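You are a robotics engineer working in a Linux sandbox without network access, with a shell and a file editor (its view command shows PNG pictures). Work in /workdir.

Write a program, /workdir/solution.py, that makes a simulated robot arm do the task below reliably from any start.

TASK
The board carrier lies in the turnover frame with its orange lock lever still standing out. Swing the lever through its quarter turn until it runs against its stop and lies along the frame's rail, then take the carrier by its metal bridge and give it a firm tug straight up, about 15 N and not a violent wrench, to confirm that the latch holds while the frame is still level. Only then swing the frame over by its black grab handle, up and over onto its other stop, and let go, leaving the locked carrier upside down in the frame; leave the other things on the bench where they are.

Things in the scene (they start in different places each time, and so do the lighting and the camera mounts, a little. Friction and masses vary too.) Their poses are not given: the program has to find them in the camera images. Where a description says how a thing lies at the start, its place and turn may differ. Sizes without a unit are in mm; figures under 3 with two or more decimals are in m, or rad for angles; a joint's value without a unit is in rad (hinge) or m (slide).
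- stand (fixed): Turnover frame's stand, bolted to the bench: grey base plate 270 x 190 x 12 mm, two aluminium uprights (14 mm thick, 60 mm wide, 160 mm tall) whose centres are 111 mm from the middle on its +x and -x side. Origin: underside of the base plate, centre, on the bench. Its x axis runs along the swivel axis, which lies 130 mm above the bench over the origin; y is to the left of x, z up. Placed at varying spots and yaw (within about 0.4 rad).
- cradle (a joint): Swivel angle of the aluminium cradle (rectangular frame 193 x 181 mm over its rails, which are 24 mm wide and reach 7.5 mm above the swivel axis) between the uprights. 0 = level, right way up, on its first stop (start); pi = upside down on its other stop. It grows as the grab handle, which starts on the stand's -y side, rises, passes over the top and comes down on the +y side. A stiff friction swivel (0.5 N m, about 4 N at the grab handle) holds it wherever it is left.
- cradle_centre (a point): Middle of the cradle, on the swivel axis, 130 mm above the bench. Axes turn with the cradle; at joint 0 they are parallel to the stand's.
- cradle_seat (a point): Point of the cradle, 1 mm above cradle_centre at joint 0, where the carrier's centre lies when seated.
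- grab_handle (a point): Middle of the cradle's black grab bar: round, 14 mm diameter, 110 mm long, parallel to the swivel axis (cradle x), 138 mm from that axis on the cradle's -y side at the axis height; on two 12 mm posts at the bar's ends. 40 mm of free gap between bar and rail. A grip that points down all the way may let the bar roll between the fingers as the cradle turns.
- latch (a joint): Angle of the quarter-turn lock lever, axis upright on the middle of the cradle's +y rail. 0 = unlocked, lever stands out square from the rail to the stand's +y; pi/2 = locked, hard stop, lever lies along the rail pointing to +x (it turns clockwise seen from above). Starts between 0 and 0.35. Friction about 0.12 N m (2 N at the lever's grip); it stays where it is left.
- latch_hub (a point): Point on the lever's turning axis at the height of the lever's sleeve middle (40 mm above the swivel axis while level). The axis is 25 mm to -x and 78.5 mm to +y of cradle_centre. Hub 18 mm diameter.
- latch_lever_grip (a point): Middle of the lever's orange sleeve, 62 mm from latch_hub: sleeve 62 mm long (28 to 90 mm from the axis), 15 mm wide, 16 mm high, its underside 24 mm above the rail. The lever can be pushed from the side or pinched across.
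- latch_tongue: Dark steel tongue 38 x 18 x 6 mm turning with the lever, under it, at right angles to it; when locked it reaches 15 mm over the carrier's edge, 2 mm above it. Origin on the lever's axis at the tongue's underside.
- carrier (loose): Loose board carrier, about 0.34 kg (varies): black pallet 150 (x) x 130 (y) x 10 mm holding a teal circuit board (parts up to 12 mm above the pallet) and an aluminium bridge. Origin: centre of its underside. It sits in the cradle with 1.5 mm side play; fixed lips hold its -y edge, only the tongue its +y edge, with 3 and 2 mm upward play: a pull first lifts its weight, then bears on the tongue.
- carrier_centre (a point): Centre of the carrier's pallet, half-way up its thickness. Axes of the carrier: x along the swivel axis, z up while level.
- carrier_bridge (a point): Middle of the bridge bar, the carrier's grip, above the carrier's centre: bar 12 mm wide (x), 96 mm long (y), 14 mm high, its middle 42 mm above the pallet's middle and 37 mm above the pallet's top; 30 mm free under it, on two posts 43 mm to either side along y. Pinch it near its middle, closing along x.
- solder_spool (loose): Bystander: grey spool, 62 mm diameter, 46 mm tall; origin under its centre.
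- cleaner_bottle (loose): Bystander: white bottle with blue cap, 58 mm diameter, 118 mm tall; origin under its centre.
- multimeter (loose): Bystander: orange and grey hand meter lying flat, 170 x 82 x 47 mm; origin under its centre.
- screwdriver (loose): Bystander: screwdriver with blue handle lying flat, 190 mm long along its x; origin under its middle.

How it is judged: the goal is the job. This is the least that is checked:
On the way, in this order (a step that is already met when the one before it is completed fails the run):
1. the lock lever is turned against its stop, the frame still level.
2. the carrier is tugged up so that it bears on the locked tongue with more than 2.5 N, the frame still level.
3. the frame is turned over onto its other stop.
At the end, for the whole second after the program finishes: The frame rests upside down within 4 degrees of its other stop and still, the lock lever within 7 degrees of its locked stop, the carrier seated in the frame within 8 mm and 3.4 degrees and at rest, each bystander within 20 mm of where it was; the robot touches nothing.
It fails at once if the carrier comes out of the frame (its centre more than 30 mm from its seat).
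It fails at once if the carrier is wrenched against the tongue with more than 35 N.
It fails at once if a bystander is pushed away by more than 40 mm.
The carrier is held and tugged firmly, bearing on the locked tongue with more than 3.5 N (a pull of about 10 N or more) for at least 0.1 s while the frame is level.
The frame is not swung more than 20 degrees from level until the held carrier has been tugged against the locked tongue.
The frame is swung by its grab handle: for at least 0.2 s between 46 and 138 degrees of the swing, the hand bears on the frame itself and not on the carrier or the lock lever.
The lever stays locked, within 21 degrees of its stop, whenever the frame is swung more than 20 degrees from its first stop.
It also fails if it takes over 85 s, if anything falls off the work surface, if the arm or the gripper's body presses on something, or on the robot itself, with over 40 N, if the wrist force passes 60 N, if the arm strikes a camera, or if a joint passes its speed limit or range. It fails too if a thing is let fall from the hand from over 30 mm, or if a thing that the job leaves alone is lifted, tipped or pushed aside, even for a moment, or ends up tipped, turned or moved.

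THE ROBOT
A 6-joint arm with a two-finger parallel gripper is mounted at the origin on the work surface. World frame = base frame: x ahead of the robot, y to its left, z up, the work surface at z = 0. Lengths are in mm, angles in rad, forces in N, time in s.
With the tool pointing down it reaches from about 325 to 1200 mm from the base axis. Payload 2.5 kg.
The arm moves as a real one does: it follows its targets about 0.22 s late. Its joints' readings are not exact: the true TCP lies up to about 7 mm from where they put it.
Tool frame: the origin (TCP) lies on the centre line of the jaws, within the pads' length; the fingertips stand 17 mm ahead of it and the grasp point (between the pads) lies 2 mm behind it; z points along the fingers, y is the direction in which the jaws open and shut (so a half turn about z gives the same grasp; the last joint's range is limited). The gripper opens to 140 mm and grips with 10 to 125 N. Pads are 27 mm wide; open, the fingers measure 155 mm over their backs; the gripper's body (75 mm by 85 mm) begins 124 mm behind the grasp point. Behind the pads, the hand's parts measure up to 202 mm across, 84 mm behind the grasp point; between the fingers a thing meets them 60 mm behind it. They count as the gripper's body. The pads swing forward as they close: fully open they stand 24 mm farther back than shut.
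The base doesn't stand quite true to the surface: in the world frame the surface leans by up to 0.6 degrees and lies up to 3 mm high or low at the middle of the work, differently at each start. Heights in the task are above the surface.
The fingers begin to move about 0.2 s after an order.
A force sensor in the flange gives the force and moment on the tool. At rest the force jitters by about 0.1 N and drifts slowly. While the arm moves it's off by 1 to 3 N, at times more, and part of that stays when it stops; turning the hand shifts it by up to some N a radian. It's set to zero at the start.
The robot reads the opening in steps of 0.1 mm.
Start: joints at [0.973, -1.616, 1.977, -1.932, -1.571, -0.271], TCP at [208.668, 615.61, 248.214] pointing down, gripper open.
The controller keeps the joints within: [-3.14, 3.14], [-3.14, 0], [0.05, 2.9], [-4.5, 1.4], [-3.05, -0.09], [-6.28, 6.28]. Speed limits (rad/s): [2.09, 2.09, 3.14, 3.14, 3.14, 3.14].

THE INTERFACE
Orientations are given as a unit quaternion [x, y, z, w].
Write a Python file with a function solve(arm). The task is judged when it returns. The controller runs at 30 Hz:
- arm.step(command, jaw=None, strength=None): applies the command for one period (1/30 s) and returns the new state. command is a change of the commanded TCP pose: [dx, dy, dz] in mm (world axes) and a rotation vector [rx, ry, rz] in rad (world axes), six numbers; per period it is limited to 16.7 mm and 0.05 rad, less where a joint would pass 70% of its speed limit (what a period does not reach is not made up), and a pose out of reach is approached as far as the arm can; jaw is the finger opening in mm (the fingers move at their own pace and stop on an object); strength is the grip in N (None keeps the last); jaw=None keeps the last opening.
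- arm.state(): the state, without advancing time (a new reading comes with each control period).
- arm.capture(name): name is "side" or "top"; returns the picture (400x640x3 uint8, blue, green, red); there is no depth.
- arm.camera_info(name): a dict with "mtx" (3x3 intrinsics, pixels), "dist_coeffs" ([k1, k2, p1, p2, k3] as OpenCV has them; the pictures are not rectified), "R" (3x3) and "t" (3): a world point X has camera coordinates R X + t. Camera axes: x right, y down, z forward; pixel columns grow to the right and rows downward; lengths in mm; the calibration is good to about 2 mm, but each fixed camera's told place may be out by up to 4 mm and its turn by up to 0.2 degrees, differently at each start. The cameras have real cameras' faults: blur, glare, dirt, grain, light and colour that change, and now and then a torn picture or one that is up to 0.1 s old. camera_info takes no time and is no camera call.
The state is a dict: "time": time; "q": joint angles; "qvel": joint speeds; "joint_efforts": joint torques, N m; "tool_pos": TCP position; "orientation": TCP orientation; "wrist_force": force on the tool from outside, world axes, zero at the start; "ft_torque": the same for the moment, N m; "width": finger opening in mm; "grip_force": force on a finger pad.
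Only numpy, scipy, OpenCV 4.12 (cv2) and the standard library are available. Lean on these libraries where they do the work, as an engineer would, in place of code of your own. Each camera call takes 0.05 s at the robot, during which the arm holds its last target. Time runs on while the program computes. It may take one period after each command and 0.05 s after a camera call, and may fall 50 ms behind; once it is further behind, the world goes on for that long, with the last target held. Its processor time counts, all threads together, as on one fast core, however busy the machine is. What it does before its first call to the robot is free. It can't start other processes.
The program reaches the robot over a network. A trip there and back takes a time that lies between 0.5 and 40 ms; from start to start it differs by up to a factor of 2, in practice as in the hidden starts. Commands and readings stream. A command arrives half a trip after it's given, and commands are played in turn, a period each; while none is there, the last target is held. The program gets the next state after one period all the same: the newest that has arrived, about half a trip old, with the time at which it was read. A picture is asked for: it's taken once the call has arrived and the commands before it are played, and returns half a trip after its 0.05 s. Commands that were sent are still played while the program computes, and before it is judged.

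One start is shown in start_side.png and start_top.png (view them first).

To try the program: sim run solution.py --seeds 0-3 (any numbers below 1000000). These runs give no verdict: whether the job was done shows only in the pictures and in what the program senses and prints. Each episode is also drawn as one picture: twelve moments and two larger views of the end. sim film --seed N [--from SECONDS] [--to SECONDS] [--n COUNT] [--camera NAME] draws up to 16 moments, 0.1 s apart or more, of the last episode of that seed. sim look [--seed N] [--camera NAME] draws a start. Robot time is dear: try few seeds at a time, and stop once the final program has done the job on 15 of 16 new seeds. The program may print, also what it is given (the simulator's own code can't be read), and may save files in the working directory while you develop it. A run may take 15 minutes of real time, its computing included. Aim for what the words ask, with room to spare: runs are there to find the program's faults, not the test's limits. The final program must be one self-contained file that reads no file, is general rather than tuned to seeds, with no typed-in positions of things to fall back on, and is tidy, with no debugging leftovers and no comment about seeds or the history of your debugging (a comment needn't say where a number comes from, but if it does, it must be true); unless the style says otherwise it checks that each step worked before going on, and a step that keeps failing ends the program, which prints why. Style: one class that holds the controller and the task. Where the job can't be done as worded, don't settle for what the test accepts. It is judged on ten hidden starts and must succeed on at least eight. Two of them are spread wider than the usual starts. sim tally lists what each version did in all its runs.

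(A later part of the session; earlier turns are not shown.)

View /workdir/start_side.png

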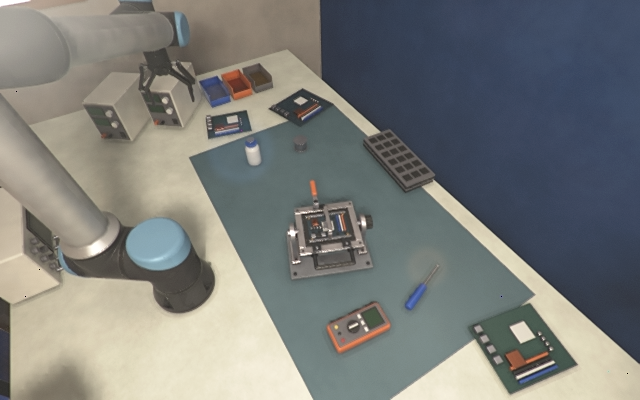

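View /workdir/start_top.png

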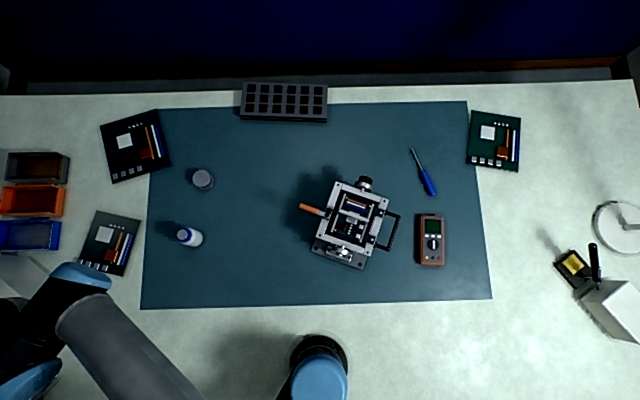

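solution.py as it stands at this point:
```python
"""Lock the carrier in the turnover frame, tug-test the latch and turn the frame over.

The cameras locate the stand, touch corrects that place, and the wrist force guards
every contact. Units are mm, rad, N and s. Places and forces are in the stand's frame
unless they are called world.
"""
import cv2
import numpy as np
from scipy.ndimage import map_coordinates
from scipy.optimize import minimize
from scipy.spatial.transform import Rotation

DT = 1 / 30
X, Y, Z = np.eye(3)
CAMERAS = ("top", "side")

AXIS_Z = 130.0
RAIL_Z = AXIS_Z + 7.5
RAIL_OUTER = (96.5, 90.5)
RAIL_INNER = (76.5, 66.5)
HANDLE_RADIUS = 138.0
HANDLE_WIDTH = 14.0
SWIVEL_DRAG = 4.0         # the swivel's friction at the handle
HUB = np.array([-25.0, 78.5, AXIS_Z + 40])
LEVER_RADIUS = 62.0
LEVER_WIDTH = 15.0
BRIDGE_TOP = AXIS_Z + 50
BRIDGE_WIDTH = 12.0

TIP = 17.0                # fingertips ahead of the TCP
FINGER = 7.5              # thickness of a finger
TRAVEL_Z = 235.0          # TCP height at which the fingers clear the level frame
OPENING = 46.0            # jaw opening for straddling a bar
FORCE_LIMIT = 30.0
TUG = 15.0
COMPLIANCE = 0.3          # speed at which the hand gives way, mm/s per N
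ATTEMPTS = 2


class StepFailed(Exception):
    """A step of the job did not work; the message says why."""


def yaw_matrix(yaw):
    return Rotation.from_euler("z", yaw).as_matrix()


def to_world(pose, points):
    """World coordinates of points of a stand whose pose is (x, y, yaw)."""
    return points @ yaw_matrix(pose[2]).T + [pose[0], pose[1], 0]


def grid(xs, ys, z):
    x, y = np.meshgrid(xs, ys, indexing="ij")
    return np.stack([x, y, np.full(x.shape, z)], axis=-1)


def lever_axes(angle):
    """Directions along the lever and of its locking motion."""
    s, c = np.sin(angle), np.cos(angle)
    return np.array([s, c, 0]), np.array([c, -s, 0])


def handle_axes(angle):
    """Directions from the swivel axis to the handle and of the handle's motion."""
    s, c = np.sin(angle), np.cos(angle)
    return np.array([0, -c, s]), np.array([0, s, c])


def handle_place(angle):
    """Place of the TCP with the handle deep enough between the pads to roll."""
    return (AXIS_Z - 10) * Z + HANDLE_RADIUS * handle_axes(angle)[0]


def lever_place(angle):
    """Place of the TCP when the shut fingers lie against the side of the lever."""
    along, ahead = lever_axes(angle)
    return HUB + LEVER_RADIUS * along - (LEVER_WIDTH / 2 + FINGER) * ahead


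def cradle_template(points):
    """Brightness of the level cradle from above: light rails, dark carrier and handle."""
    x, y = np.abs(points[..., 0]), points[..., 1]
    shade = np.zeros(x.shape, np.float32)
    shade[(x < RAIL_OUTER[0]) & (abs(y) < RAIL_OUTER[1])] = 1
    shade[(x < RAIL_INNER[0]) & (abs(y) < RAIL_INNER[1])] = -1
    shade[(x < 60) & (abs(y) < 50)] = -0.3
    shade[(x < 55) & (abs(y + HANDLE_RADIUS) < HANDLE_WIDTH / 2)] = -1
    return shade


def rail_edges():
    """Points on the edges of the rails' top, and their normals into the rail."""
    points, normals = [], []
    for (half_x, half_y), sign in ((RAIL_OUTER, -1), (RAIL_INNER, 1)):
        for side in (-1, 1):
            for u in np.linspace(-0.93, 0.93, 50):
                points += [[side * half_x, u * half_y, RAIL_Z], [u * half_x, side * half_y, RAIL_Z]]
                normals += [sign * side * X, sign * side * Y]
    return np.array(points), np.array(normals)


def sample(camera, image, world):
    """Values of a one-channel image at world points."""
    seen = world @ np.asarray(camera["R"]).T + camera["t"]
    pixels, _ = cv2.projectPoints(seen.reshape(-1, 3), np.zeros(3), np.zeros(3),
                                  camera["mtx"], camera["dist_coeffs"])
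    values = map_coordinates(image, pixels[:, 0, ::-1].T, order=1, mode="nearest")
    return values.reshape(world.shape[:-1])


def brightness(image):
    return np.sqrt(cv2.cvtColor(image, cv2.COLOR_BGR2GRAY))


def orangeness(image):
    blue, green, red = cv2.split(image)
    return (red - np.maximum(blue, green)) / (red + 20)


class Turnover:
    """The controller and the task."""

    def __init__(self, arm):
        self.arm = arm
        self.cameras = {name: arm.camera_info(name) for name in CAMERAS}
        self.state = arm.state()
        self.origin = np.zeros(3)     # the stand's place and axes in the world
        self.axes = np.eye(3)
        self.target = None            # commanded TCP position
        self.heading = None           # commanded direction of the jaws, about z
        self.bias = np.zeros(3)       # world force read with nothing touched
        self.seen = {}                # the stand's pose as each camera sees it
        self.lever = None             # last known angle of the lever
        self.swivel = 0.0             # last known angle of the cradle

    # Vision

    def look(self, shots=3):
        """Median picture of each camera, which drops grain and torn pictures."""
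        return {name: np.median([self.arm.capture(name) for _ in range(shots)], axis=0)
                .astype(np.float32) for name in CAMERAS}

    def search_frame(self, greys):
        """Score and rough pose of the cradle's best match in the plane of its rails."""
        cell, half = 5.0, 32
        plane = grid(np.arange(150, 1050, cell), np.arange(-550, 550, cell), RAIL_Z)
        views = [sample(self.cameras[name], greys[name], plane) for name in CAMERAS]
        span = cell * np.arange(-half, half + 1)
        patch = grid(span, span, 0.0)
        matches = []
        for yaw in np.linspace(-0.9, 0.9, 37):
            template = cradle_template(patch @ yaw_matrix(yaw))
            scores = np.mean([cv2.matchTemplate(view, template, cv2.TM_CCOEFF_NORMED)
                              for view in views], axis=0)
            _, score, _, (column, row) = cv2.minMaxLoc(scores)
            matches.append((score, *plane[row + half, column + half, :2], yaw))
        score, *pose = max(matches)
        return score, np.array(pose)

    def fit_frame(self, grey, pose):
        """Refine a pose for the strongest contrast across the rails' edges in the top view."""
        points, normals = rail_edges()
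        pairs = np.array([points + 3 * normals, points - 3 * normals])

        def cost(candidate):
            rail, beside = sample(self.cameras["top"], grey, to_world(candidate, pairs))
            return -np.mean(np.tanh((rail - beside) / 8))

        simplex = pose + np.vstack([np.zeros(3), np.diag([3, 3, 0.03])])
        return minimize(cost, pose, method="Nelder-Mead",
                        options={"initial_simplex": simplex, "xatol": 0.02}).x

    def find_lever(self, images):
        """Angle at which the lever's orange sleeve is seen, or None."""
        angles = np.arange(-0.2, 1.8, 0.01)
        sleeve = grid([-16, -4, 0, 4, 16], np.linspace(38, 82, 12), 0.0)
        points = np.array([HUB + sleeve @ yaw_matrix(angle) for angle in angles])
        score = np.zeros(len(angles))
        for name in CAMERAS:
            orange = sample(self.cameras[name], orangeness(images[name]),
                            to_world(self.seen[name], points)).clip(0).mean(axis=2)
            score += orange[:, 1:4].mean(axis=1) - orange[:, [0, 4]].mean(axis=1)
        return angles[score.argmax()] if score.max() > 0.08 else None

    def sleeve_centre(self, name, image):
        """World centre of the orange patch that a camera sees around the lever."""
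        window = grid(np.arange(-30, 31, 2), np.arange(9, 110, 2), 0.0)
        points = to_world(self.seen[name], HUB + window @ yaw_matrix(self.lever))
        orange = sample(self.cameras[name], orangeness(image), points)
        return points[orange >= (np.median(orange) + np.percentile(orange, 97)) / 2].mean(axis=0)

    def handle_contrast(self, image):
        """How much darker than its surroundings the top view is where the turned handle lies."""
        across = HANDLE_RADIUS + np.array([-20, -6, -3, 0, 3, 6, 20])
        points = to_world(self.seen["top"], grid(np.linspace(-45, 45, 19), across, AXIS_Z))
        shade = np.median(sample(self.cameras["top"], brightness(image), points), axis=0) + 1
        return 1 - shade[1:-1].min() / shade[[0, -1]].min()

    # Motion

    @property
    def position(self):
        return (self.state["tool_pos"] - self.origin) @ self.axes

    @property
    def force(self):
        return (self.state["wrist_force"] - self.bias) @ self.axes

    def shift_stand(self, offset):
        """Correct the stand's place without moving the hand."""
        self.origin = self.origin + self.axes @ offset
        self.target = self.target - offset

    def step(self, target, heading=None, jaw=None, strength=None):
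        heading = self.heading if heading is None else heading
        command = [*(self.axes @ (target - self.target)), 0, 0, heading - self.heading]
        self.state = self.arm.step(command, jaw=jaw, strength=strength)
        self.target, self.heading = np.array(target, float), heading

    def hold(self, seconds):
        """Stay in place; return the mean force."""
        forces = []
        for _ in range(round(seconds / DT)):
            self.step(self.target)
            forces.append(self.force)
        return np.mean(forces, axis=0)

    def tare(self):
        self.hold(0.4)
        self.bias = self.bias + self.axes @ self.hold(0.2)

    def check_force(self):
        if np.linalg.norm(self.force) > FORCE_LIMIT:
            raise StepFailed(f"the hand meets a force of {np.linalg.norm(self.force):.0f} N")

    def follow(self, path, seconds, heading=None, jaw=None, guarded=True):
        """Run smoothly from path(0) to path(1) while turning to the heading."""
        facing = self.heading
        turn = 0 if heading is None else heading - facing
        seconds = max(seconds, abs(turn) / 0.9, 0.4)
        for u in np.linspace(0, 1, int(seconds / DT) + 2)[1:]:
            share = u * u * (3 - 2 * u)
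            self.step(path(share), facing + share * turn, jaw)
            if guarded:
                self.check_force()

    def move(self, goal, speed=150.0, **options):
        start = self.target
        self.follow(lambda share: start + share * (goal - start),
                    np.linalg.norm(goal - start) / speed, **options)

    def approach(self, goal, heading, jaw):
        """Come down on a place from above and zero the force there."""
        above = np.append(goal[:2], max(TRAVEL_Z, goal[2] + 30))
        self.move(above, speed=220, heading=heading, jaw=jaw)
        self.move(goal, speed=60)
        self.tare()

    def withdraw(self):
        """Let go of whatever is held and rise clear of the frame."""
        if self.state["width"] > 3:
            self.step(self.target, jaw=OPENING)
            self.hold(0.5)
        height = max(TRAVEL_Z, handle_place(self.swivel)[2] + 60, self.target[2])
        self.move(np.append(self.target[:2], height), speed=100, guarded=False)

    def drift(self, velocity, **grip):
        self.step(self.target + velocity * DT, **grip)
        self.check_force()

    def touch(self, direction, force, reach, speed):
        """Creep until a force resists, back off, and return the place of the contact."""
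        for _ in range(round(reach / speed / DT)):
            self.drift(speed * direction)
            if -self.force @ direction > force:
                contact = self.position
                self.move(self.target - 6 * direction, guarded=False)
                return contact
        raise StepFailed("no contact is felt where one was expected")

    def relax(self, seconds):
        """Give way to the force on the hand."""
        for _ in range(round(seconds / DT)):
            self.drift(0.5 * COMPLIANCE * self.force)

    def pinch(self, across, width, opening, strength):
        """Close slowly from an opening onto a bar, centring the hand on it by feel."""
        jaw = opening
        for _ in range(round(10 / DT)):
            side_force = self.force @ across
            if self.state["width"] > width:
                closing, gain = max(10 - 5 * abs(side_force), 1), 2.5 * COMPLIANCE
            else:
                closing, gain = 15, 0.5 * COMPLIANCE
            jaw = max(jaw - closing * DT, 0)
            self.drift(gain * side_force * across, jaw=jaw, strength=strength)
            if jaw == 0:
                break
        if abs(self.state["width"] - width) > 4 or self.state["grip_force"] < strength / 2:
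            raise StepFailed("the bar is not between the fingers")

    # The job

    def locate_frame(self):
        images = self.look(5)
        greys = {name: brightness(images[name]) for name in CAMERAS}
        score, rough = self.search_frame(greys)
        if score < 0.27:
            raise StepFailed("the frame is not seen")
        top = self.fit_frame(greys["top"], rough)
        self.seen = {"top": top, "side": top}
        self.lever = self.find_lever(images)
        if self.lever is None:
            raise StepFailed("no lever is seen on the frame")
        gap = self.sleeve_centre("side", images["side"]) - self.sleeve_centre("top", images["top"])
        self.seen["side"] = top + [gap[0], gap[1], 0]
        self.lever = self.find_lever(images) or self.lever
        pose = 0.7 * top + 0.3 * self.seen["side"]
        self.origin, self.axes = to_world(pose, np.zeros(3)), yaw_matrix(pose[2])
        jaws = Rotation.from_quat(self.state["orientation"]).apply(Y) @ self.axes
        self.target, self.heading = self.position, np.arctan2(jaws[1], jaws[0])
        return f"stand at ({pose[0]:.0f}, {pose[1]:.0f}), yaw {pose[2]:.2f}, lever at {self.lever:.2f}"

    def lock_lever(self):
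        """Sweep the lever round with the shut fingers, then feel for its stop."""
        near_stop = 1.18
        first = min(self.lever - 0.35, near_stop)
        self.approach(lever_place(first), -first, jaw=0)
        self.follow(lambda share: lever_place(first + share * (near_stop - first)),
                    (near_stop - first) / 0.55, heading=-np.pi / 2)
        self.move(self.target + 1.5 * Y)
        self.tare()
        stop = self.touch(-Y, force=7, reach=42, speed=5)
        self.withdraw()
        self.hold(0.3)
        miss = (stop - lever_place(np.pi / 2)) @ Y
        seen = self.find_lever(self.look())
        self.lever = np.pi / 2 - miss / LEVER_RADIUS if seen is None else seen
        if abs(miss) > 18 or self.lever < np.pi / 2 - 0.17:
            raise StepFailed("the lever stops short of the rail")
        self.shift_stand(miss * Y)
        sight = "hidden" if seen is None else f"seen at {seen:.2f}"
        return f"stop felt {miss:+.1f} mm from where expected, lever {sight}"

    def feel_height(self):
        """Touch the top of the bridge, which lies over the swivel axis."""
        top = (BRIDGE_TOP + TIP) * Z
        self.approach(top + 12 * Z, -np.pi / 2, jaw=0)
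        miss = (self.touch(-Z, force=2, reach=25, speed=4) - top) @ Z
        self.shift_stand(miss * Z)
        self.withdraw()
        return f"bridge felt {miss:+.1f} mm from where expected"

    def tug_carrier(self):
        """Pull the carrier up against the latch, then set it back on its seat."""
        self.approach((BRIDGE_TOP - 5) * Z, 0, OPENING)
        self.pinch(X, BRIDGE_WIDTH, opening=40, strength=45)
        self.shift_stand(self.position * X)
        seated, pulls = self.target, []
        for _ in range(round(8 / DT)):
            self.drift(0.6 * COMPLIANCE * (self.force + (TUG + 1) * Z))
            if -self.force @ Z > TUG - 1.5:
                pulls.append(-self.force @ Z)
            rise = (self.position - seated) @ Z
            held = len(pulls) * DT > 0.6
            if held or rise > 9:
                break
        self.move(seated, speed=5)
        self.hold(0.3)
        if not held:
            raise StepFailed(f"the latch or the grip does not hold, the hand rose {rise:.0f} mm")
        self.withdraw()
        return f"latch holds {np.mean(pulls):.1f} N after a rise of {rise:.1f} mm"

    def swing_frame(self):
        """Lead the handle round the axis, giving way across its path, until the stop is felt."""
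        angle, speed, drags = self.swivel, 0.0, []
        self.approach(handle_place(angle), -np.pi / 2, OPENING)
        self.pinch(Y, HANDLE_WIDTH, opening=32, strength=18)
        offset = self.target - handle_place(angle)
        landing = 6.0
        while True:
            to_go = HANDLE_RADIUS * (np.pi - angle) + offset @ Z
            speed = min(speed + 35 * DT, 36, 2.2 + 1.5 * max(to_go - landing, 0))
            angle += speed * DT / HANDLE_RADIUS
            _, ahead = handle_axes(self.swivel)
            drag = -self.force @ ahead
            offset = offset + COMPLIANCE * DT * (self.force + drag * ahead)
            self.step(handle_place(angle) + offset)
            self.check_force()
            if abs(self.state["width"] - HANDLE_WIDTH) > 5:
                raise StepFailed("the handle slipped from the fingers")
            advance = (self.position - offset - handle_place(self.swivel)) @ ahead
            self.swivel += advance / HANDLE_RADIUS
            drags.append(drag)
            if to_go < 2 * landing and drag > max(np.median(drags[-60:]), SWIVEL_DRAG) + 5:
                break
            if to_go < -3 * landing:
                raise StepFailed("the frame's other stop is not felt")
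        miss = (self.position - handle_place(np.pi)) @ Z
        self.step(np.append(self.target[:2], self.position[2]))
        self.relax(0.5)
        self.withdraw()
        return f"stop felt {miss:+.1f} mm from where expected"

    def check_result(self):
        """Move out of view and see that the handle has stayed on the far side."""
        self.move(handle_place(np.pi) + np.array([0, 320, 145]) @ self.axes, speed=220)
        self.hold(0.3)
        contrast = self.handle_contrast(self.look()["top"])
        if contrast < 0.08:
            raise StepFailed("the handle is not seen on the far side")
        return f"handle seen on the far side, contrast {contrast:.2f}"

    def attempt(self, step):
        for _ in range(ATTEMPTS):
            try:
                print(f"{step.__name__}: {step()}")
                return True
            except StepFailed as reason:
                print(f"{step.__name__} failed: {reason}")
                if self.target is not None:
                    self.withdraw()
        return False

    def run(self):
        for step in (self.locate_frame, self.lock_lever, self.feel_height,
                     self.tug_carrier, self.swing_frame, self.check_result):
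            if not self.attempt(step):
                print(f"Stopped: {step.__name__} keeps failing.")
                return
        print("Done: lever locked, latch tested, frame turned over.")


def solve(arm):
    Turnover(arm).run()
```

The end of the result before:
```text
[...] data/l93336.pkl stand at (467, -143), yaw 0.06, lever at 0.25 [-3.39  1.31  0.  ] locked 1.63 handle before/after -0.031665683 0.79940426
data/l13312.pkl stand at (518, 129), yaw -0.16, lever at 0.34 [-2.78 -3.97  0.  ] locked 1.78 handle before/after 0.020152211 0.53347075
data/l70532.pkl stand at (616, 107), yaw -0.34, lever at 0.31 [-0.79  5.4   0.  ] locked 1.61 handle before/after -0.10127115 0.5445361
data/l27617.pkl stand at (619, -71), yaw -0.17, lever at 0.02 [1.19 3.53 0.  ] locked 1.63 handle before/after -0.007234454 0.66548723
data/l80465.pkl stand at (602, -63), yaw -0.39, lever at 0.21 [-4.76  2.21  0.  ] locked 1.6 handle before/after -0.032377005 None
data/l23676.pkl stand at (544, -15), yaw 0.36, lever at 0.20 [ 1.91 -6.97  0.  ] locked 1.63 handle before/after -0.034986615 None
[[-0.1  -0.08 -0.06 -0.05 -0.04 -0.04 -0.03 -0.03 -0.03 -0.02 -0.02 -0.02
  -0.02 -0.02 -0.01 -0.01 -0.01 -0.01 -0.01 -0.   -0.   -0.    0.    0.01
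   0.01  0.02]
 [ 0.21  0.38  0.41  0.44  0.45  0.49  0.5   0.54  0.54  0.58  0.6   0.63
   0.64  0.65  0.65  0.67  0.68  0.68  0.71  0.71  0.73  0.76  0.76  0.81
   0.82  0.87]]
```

```bash
cd /workdir; python3 - <<'E'
s=open('solution.py').read()
def rep(a,b):
    global s
    assert s.count(a)==1,a
    s=s.replace(a,b)
rep("np.arange(9, 110, 2), 0.0)","np.arange(5, 114, 2), 5.0)")
rep('''        sleeve = grid([-16, -4, 0, 4, 16], np.linspace(38, 82, 12), 0.0)
''','''        across = np.arange(-28, 29, 4)
        profile = np.exp(-(across / 12) ** 2)
        weights = profile / profile.sum() - 1 / len(across)
        sleeve = grid(across, np.linspace(38, 82, 12), 0.0)
''')
rep("score += orange[:, 1:4].mean(axis=1) - orange[:, [0, 4]].mean(axis=1)","score += orange @ weights")
rep("score.max() > 0.08","score.max() > 0.03")
rep("contrast < 0.08","contrast < 0.1")
rep('''        self.lever = self.find_lever(images) or self.lever
''','')
rep('''        self.seen = {"top": top, "side": top}
        self.lever = self.find_lever(images)''','''        self.seen = {"top": top, "side": top}
        self.lever = self.find_lever(images)''')
open('solution.py','w').write(s)
open('sd.py','w').write(s.replace("        return angles[score.argmax()] if","        self.sc=score.max()\n        return angles[score.argmax()] if"))
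E
python3 - <<'E'
import glob,pickle,numpy as np,sd as S
np.set_printoptions(precision=2,suppress=True,linewidth=200)
st=pickle.load(open('data/p80465.pkl','rb'))['s']
class A:
    def __init__(s,c): s.c=c
    def camera_info(s,n): return s.c[n]
    def state(s): return st
    def capture(s,n): return s.im[n]
for f in glob.glob('data/l*'):
    d=pickle.load(open(f,'rb'));a=A(d['cams']);a.im=d['ims'][0];T=S.Turnover(a);m=T.locate_frame()
    a.im=d['ims'][1];l=T.find_lever(T.look())
    print(f,m,T.seen['side']-T.seen['top'],'locked',round(l,2),T.sc)
o=[]
for f in sorted(glob.glob('data/p*')):
    d=pickle.load(open(f,'rb'));a=A({n:d[n]['info'] for n in S.CAMERAS});a.im={n:np.median(d[n]['imgs'],0) for n in S.CAMERAS};T=S.Turnover(a);T.locate_frame()
    o.append((T.lever,T.sc,*(T.seen['side']-T.seen['top'])[:2]))
print(np.array(o).T)
E
```

```text
data/l93336.pkl stand at (466, -144), yaw 0.06, lever at 0.24 [-4.39 -1.91  0.  ] locked 1.57 0.10741590130463297
data/l13312.pkl stand at (517, 128), yaw -0.16, lever at 0.34 [-3.67 -6.24  0.  ] locked 1.65 0.1212527872073655
data/l70532.pkl stand at (616, 106), yaw -0.34, lever at 0.27 [-1.99  2.3   0.  ] locked 1.53 0.17441180188133676
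data/l27617.pkl stand at (618, -72), yaw -0.17, lever at 0.03 [-0.28  0.28  0.  ] locked 1.55 0.15639310521937316
data/l80465.pkl stand at (601, -65), yaw -0.39, lever at 0.13 [-6.04 -1.65  0.  ] locked 1.53 0.16847475000238574
data/l23676.pkl stand at (543, -17), yaw 0.36, lever at 0.21 [  0.51 -11.1    0.  ] locked 1.58 0.1474272887081186
[[  0.03   0.28   0.24   0.29   0.24   0.21   0.03   0.07  -0.01   0.     0.13   0.03   0.27   0.11   0.31   0.23   0.13   0.12   0.37   0.2    0.16   0.09   0.17   0.14   0.24   0.3 ]
 [  0.27   0.21   0.24   0.24   0.24   0.23   0.24   0.24   0.27   0.28   0.28   0.34   0.31   0.34   0.23   0.26   0.19   0.27   0.16   0.31   0.23   0.29   0.26   0.2    0.22   0.26]
 [ -7.49  -6.24   0.36   0.73  -7.4    0.51  -0.28  -1.29  -2.26  -3.72  -2.43   0.89  -1.99  -0.13  -9.14  -1.92  -6.04  -2.15   8.54   1.19  -2.24   5.3   -8.85   0.72  -4.39   3.32]
 [  0.11  -1.11   5.18  -9.94   2.36 -11.1    0.28   4.62  -2.94  -0.45  -5.88   1.51   2.3   -1.18  -8.75   1.86  -1.65   7.86   6.54  -2.84  -3.22   1.1    0.22   6.74  -1.91  -1.99]]
```

```bash
cd /workdir; sim run solution.py --seeds 200-205
```

```text
seed 200: ran (62.85 s, 0.08 s of it while the program computed)
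  peaks (forces smoothed over 0.04 s; joint_speed as a share of its limit): {'wrist_N': 14.91, 'joint_speed': 0.41}
  printed:
    locate_frame: stand at (642, 91), yaw -0.26, lever at 0.05
    lock_lever: stop felt +3.7 mm from where expected, lever seen at 1.57
    feel_height: bridge felt +1.7 mm from where expected
    tug_carrier: latch holds 14.7 N after a rise of 3.0 mm
    swing_frame: stop felt -0.8 mm from where expected
    check_result: handle seen on the far side, contrast 0.84
    Done: lever locked, latch tested, frame turned over.
seed 201: ran (63.58 s, 0.1 s of it while the program computed)
  peaks (forces smoothed over 0.04 s; joint_speed as a share of its limit): {'wrist_N': 15.19, 'joint_speed': 0.41}
  printed:
    locate_frame: stand at (614, -107), yaw 0.07, lever at 0.36
    lock_lever: stop felt +2.8 mm from where expected, lever seen at 1.56
    feel_height: bridge felt -3.5 mm from where expected
    tug_carrier: latch holds 14.7 N after a rise of 3.0 mm
    swing_frame: stop felt +0.9 mm from where expected
    check_result: handle seen on the far side, contrast 0.57
    Done: lever locked, latch tested, frame turned over.
seed 202: ran (63.39 s, 0.12 s of it while the program computed)
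  peaks (forces smoothed over 0.04 s; joint_speed as a share of its limit): {'wrist_N': 15.4, 'joint_speed': 0.41}
  printed:
    locate_frame: stand at (632, -88), yaw 0.15, lever at 0.10
    lock_lever: stop felt +4.9 mm from where expected, lever seen at 1.56
    feel_height: bridge felt -3.2 mm from where expected
    tug_carrier: latch holds 14.7 N after a rise of 3.0 mm
    swing_frame: stop felt +0.3 mm from where expected
    check_result: handle seen on the far side, contrast 0.86
    Done: lever locked, latch tested, frame turned over.
seed 203: ran (63.32 s, 0.1 s of it while the program computed)
  peaks (forces smoothed over 0.04 s; joint_speed as a share of its limit): {'wrist_N': 15.27, 'joint_speed': 0.41}
  printed:
    locate_frame: stand at (641, 82), yaw -0.21, lever at 0.29
    lock_lever: stop felt +0.0 mm from where expected, lever seen at 1.53
    feel_height: bridge felt +1.1 mm from where expected
    tug_carrier: latch holds 14.6 N after a rise of 3.0 mm
    swing_frame: stop felt -0.7 mm from where expected
    check_result: handle seen on the far side, contrast 0.57
    Done: lever locked, latch tested, frame turned over.
seed 204: ran (61.73 s, 0.09 s of it while the program computed)
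  peaks (forces smoothed over 0.04 s; joint_speed as a share of its limit): {'wrist_N': 15.45, 'joint_speed': 0.41}
  printed:
    locate_frame: stand at (498, 162), yaw -0.22, lever at 0.31
    lock_lever: stop felt +5.0 mm from where expected, lever seen at 1.50
    feel_height: bridge felt +1.7 mm from where expected
    tug_carrier: latch holds 15.1 N after a rise of 3.0 mm
    swing_frame: stop felt +1.1 mm from where expected
    check_result: handle seen on the far side, contrast 0.11
    Done: lever locked, latch tested, frame turned over.
seed 205: ran (63.78 s, 0.08 s of it while the program computed)
  peaks (forces smoothed over 0.04 s; joint_speed as a share of its limit): {'wrist_N': 15.6, 'joint_speed': 0.41}
  printed:
    locate_frame: stand at (539, -152), yaw -0.25, lever at 0.12
    lock_lever: stop felt +1.6 mm from where expected, lever seen at 1.58
    feel_height: bridge felt -0.9 mm from where expected
    tug_carrier: latch holds 14.7 N after a rise of 3.0 mm
    swing_frame: stop felt -0.3 mm from where expected
    check_result: handle seen on the far side, contrast 0.82
    Done: lever locked, latch tested, frame turned over.
seed 200 drawn, picture: /workdir/pics/film_44_200.png
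seed 201 drawn, picture: /workdir/pics/film_44_201.png
seed 202 drawn, picture: /workdir/pics/film_44_202.png
seed 203 drawn, picture: /workdir/pics/film_44_203.png
seed 204 drawn, picture: /workdir/pics/film_44_204.png
seed 205 drawn, picture: /workdir/pics/film_44_205.png
6 run
```

```bash
cd /workdir; sim film --seed 204 --from 36 --to 60 --n 12 --camera side | tee out; cp $(grep -oP '/workdir/\S+png' out) f.png
```

View /workdir/pics/film_44_204.png

View /workdir/f.png

```text
picture: /workdir/pics/part_0_204.png
```

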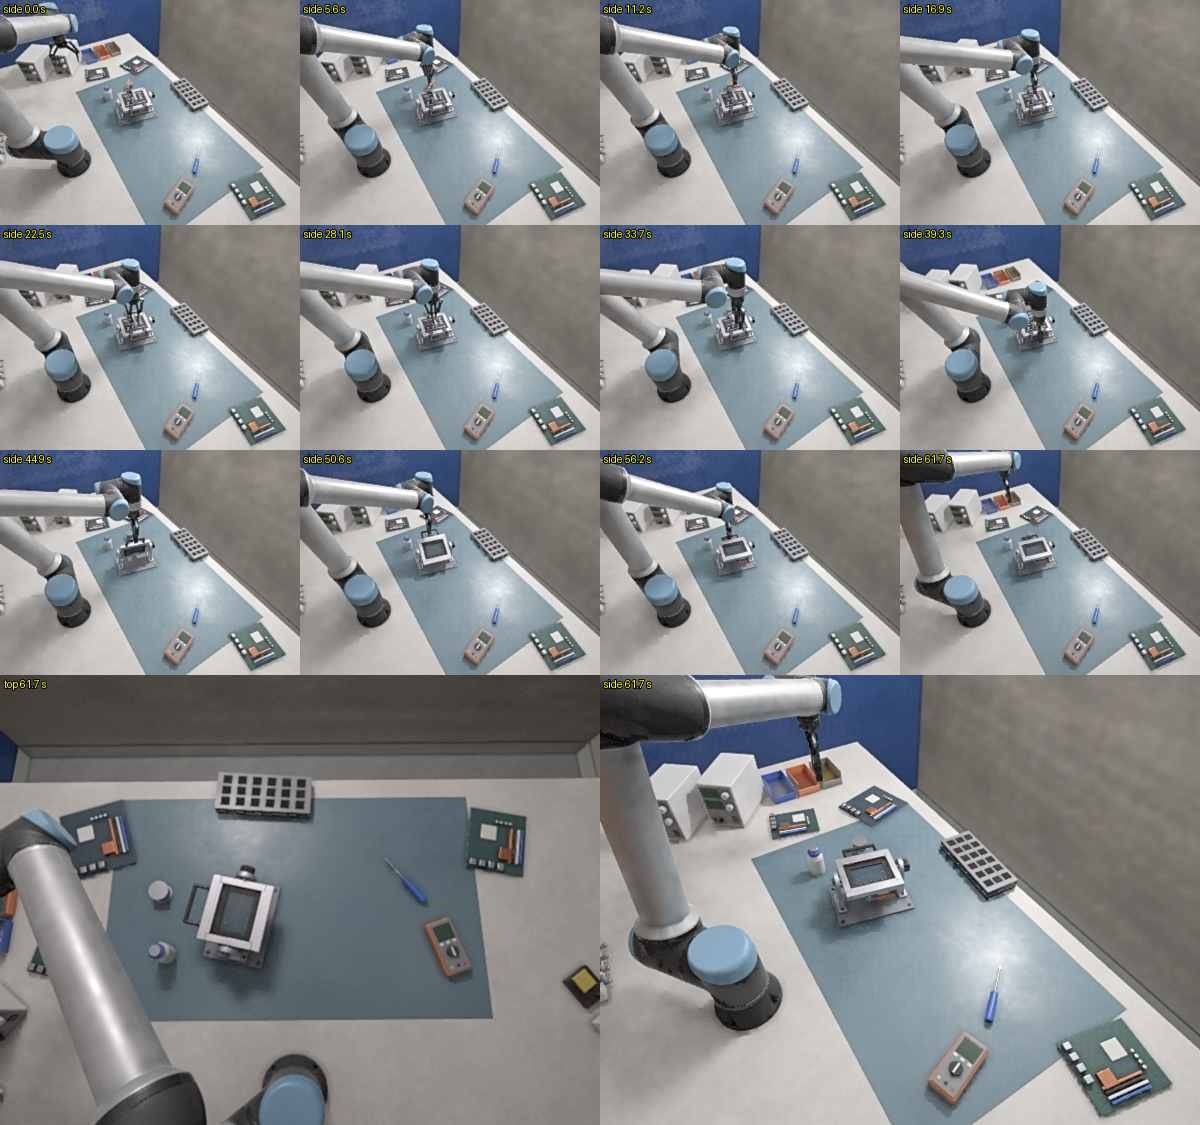

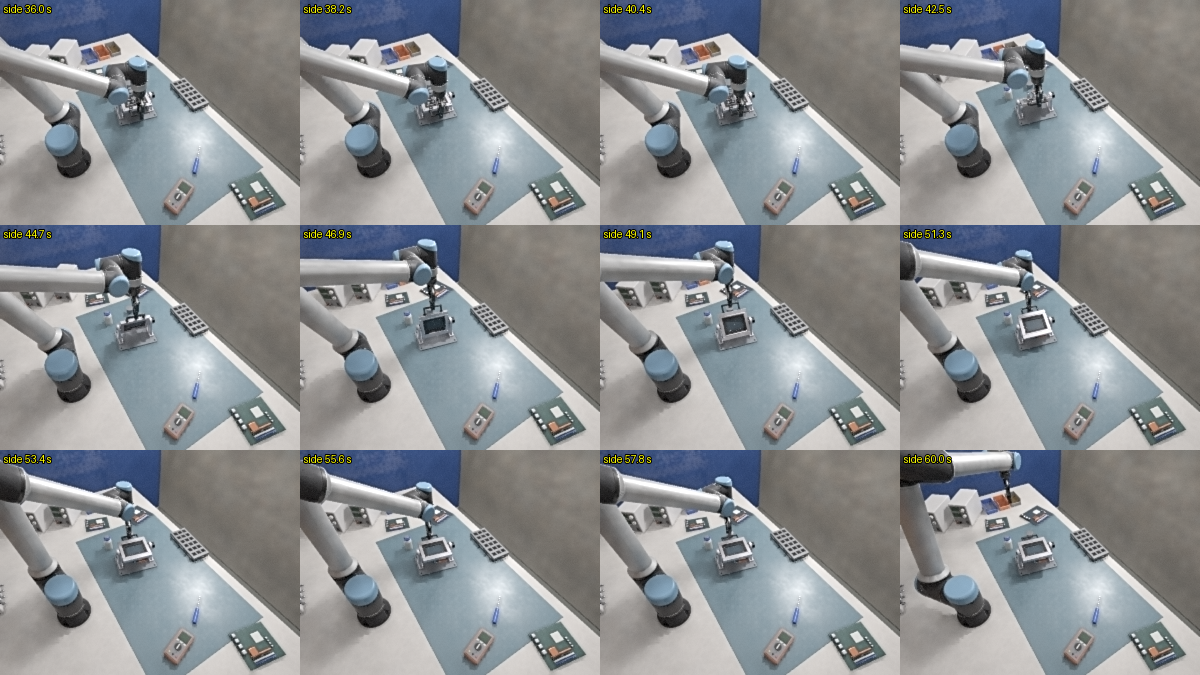

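```bash
cd /workdir; sim run solution.py --seeds 206-215 | grep -v -e drawn -e printed; sim tally; python3 - <<'E'
import glob,cv2,numpy as np
o=[]
for k in range(200,216):
    im=cv2.imread(glob.glob(f'pics/film_*_{k}.png')[0])
    t=cv2.resize(np.hstack([im[820:1010,170:420],im[820:1010,800:1040]]),None,fx=1,fy=1)
    cv2.putText(t,str(k),(4,16),0,.55,(0,255,255));o.append(t)
cv2.imwrite('r.png',np.vstack([np.hstack(o[i:i+4]) for i in range(0,16,4)]))
E
```

View /workdir/r.png

```text
seed 206: ran (63.13 s, 0.12 s of it while the program computed)
  peaks (forces smoothed over 0.04 s; joint_speed as a share of its limit): {'wrist_N': 15.36, 'joint_speed': 0.41}
    locate_frame: stand at (619, 71), yaw -0.14, lever at 0.26
    lock_lever: stop felt +4.8 mm from where expected, lever seen at 1.56
    feel_height: bridge felt -2.4 mm from where expected
    tug_carrier: latch holds 14.8 N after a rise of 3.0 mm
    swing_frame: stop felt -0.6 mm from where expected
    check_result: handle seen on the far side, contrast 0.71
    Done: lever locked, latch tested, frame turned over.
seed 207: ran (62.37 s, 0.09 s of it while the program computed)
  peaks (forces smoothed over 0.04 s; joint_speed as a share of its limit): {'wrist_N': 16.68, 'joint_speed': 0.41}
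    locate_frame: stand at (427, 77), yaw 0.06, lever at 0.25
    lock_lever: stop felt +0.2 mm from where expected, lever seen at 1.60
    feel_height: bridge felt +2.1 mm from where expected
    tug_carrier: latch holds 14.7 N after a rise of 3.0 mm
    swing_frame: stop felt -0.8 mm from where expected
    check_result: handle seen on the far side, contrast 0.66
    Done: lever locked, latch tested, frame turned over.
seed 208: ran (62.35 s, 0.1 s of it while the program computed)
  peaks (forces smoothed over 0.04 s; joint_speed as a share of its limit): {'wrist_N': 15.74, 'joint_speed': 0.41}
    locate_frame: stand at (503, 55), yaw 0.03, lever at 0.16
    lock_lever: stop felt +4.8 mm from where expected, lever seen at 1.56
    feel_height: bridge felt +0.2 mm from where expected
    tug_carrier: latch holds 14.9 N after a rise of 3.0 mm
    swing_frame: stop felt -1.1 mm from where expected
    check_result: handle seen on the far side, contrast 0.54
    Done: lever locked, latch tested, frame turned over.
seed 209: ran (63.92 s, 0.11 s of it while the program computed)
  peaks (forces smoothed over 0.04 s; joint_speed as a share of its limit): {'wrist_N': 14.68, 'joint_speed': 0.41}
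    locate_frame: stand at (630, 65), yaw -0.39, lever at 0.03
    lock_lever: stop felt +7.0 mm from where expected, lever seen at 1.54
    feel_height: bridge felt +0.1 mm from where expected
    tug_carrier: latch holds 14.6 N after a rise of 3.0 mm
    swing_frame: stop felt -0.2 mm from where expected
    check_result: handle seen on the far side, contrast 0.87
    Done: lever locked, latch tested, frame turned over.
seed 210: ran (62.2 s, 0.08 s of it while the program computed)
  peaks (forces smoothed over 0.04 s; joint_speed as a share of its limit): {'wrist_N': 16.82, 'joint_speed': 0.41}
    locate_frame: stand at (479, -16), yaw 0.10, lever at 0.26
    lock_lever: stop felt +7.2 mm from where expected, lever seen at 1.55
    feel_height: bridge felt -1.6 mm from where expected
    tug_carrier: latch holds 15.0 N after a rise of 3.0 mm
    swing_frame: stop felt -1.0 mm from where expected
    check_result: handle seen on the far side, contrast 0.86
    Done: lever locked, latch tested, frame turned over.
seed 211: ran (63.85 s, 0.11 s of it while the program computed)
  peaks (forces smoothed over 0.04 s; joint_speed as a share of its limit): {'wrist_N': 14.96, 'joint_speed': 0.41}
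    locate_frame: stand at (596, 72), yaw 0.11, lever at 0.12
    lock_lever: stop felt +5.7 mm from where expected, lever seen at 1.57
    feel_height: bridge felt -1.4 mm from where expected
    tug_carrier: latch holds 14.4 N after a rise of 3.0 mm
    swing_frame: stop felt -0.3 mm from where expected
    check_result: handle seen on the far side, contrast 0.30
    Done: lever locked, latch tested, frame turned over.
seed 212: ran (63.03 s, 0.08 s of it while the program computed)
  peaks (forces smoothed over 0.04 s; joint_speed as a share of its limit): {'wrist_N': 16.51, 'joint_speed': 0.41}
    locate_frame: stand at (523, -41), yaw 0.22, lever at 0.06
    lock_lever: stop felt +6.3 mm from where expected, lever seen at 1.55
    feel_height: bridge felt +2.2 mm from where expected
    tug_carrier: latch holds 14.8 N after a rise of 3.0 mm
    swing_frame: stop felt -3.2 mm from where expected
    check_result: handle seen on the far side, contrast 0.78
    Done: lever locked, latch tested, frame turned over.
seed 213: ran (62.33 s, 0.12 s of it while the program computed)
  peaks (forces smoothed over 0.04 s; joint_speed as a share of its limit): {'wrist_N': 15.4, 'joint_speed': 0.41}
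    locate_frame: stand at (504, 148), yaw -0.07, lever at 0.11
    lock_lever: stop felt +3.3 mm from where expected, lever seen at 1.50
    feel_height: bridge felt +0.3 mm from where expected
    tug_carrier: latch holds 14.6 N after a rise of 3.1 mm
    swing_frame: stop felt -0.2 mm from where expected
    check_result: handle seen on the far side, contrast 0.72
    Done: lever locked, latch tested, frame turned over.
seed 214: ran (62.16 s, 0.1 s of it while the program computed)
  peaks (forces smoothed over 0.04 s; joint_speed as a share of its limit): {'wrist_N': 15.46, 'joint_speed': 0.41}
    locate_frame: stand at (575, 86), yaw 0.33, lever at 0.22
    lock_lever: stop felt +0.1 mm from where expected, lever seen at 1.67
    feel_height: bridge felt +1.1 mm from where expected
    tug_carrier: latch holds 14.6 N after a rise of 3.0 mm
    swing_frame: stop felt +0.8 mm from where expected
    check_result: handle seen on the far side, contrast 0.50
    Done: lever locked, latch tested, frame turned over.
seed 215: ran (63.62 s, 0.08 s of it while the program computed)
  peaks (forces smoothed over 0.04 s; joint_speed as a share of its limit): {'wrist_N': 17.46, 'joint_speed': 0.41}
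    locate_frame: stand at (522, -145), yaw 0.28, lever at 0.34
    lock_lever: stop felt +0.4 mm from where expected, lever seen at 1.58
    feel_height: bridge felt -0.6 mm from where expected
    tug_carrier: latch holds 14.4 N after a rise of 2.9 mm
    swing_frame: stop felt -0.9 mm from where expected
    check_result: handle seen on the far side, contrast 0.71
    Done: lever locked, latch tested, frame turned over.
10 run
version 1, probe.py: 6 runs, on seeds 0-5; peak wrist force 0 N, highest fall 0 mm, largest shift of a thing to be left alone 0 mm
version 2, dev.py: 2 runs, on seeds 0-1; peak wrist force 22 N, highest fall 0 mm, largest shift of a thing to be left alone 0 mm
version 3, dev.py: 2 runs, on seeds 2-3; peak wrist force 26 N, highest fall 0 mm, largest shift of a thing to be left alone 0 mm
version 4, dev.py: 1 runs, on seeds 3; peak wrist force 26 N, highest fall 0 mm, largest shift of a thing to be left alone 0 mm
version 5, probe.py: 20 runs, on seeds 10-29; peak wrist force 0 N, highest fall 0 mm, largest shift of a thing to be left alone 0 mm
version 6, dev.py: 2 runs, on seeds 4-5; peak wrist force 15 N, highest fall 0 mm, largest shift of a thing to be left alone 0 mm
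version 7, solution.py: 4 runs, on seeds 100-103; peak wrist force 21 N, highest fall 0 mm, largest shift of a thing to be left alone 0 mm
version 8, dev.py: 1 runs, on seeds 102; peak wrist force 21 N, highest fall 0 mm, largest shift of a thing to be left alone 0 mm
version 9, solution.py as it stands: 16 runs, on seeds 200-215; peak wrist force 18 N, highest fall 0 mm, largest shift of a thing to be left alone 0 mm
```

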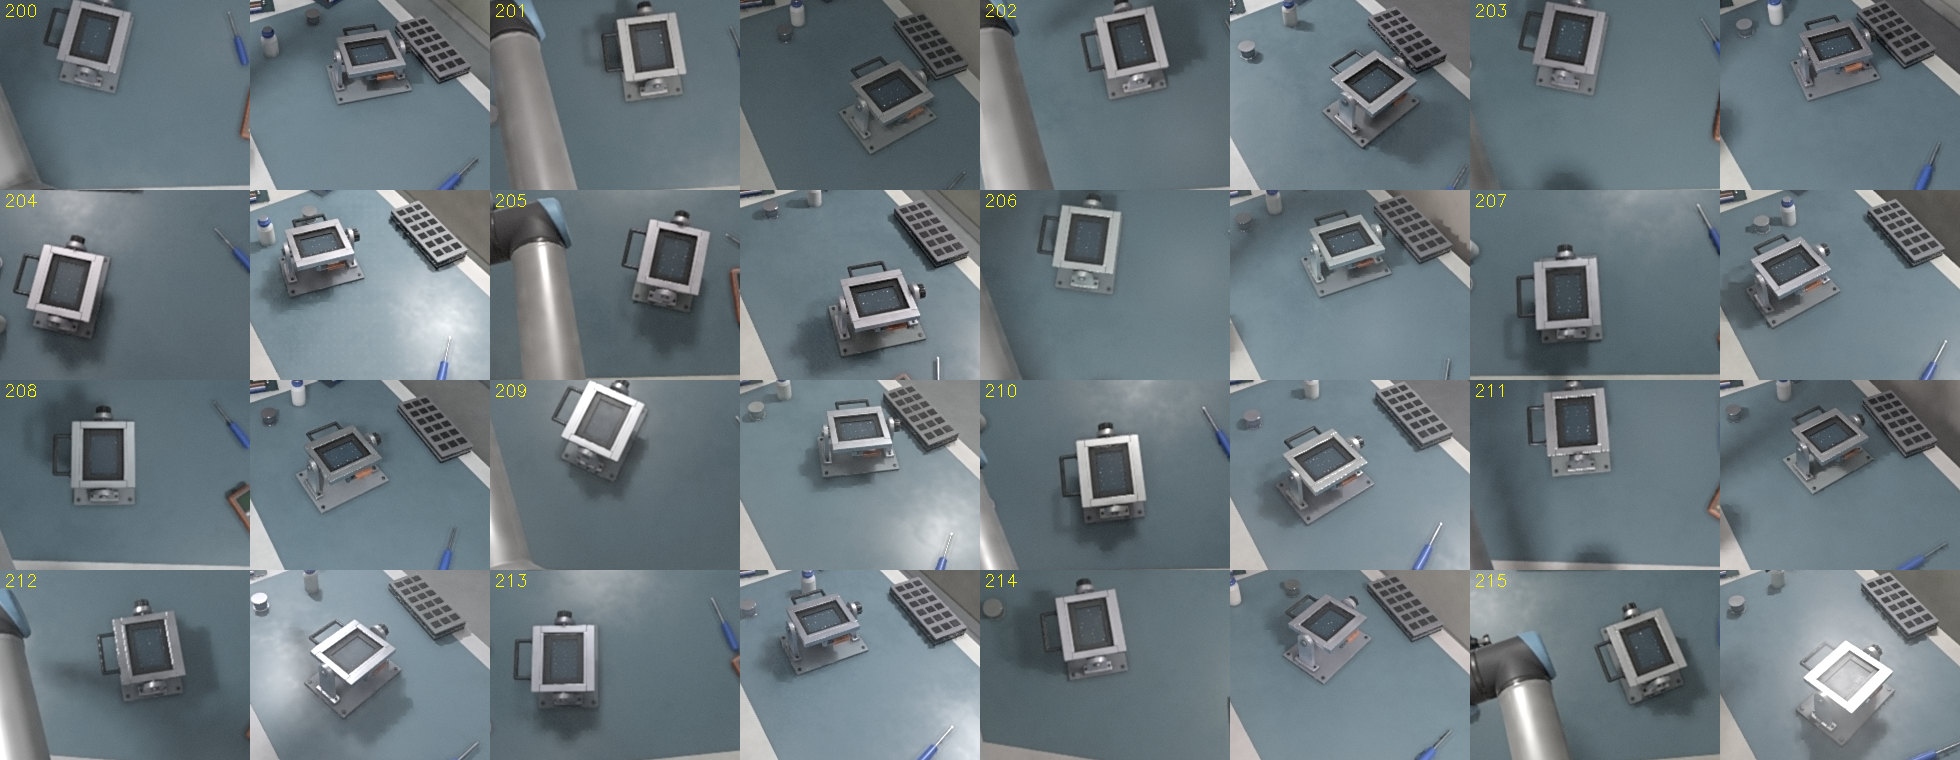

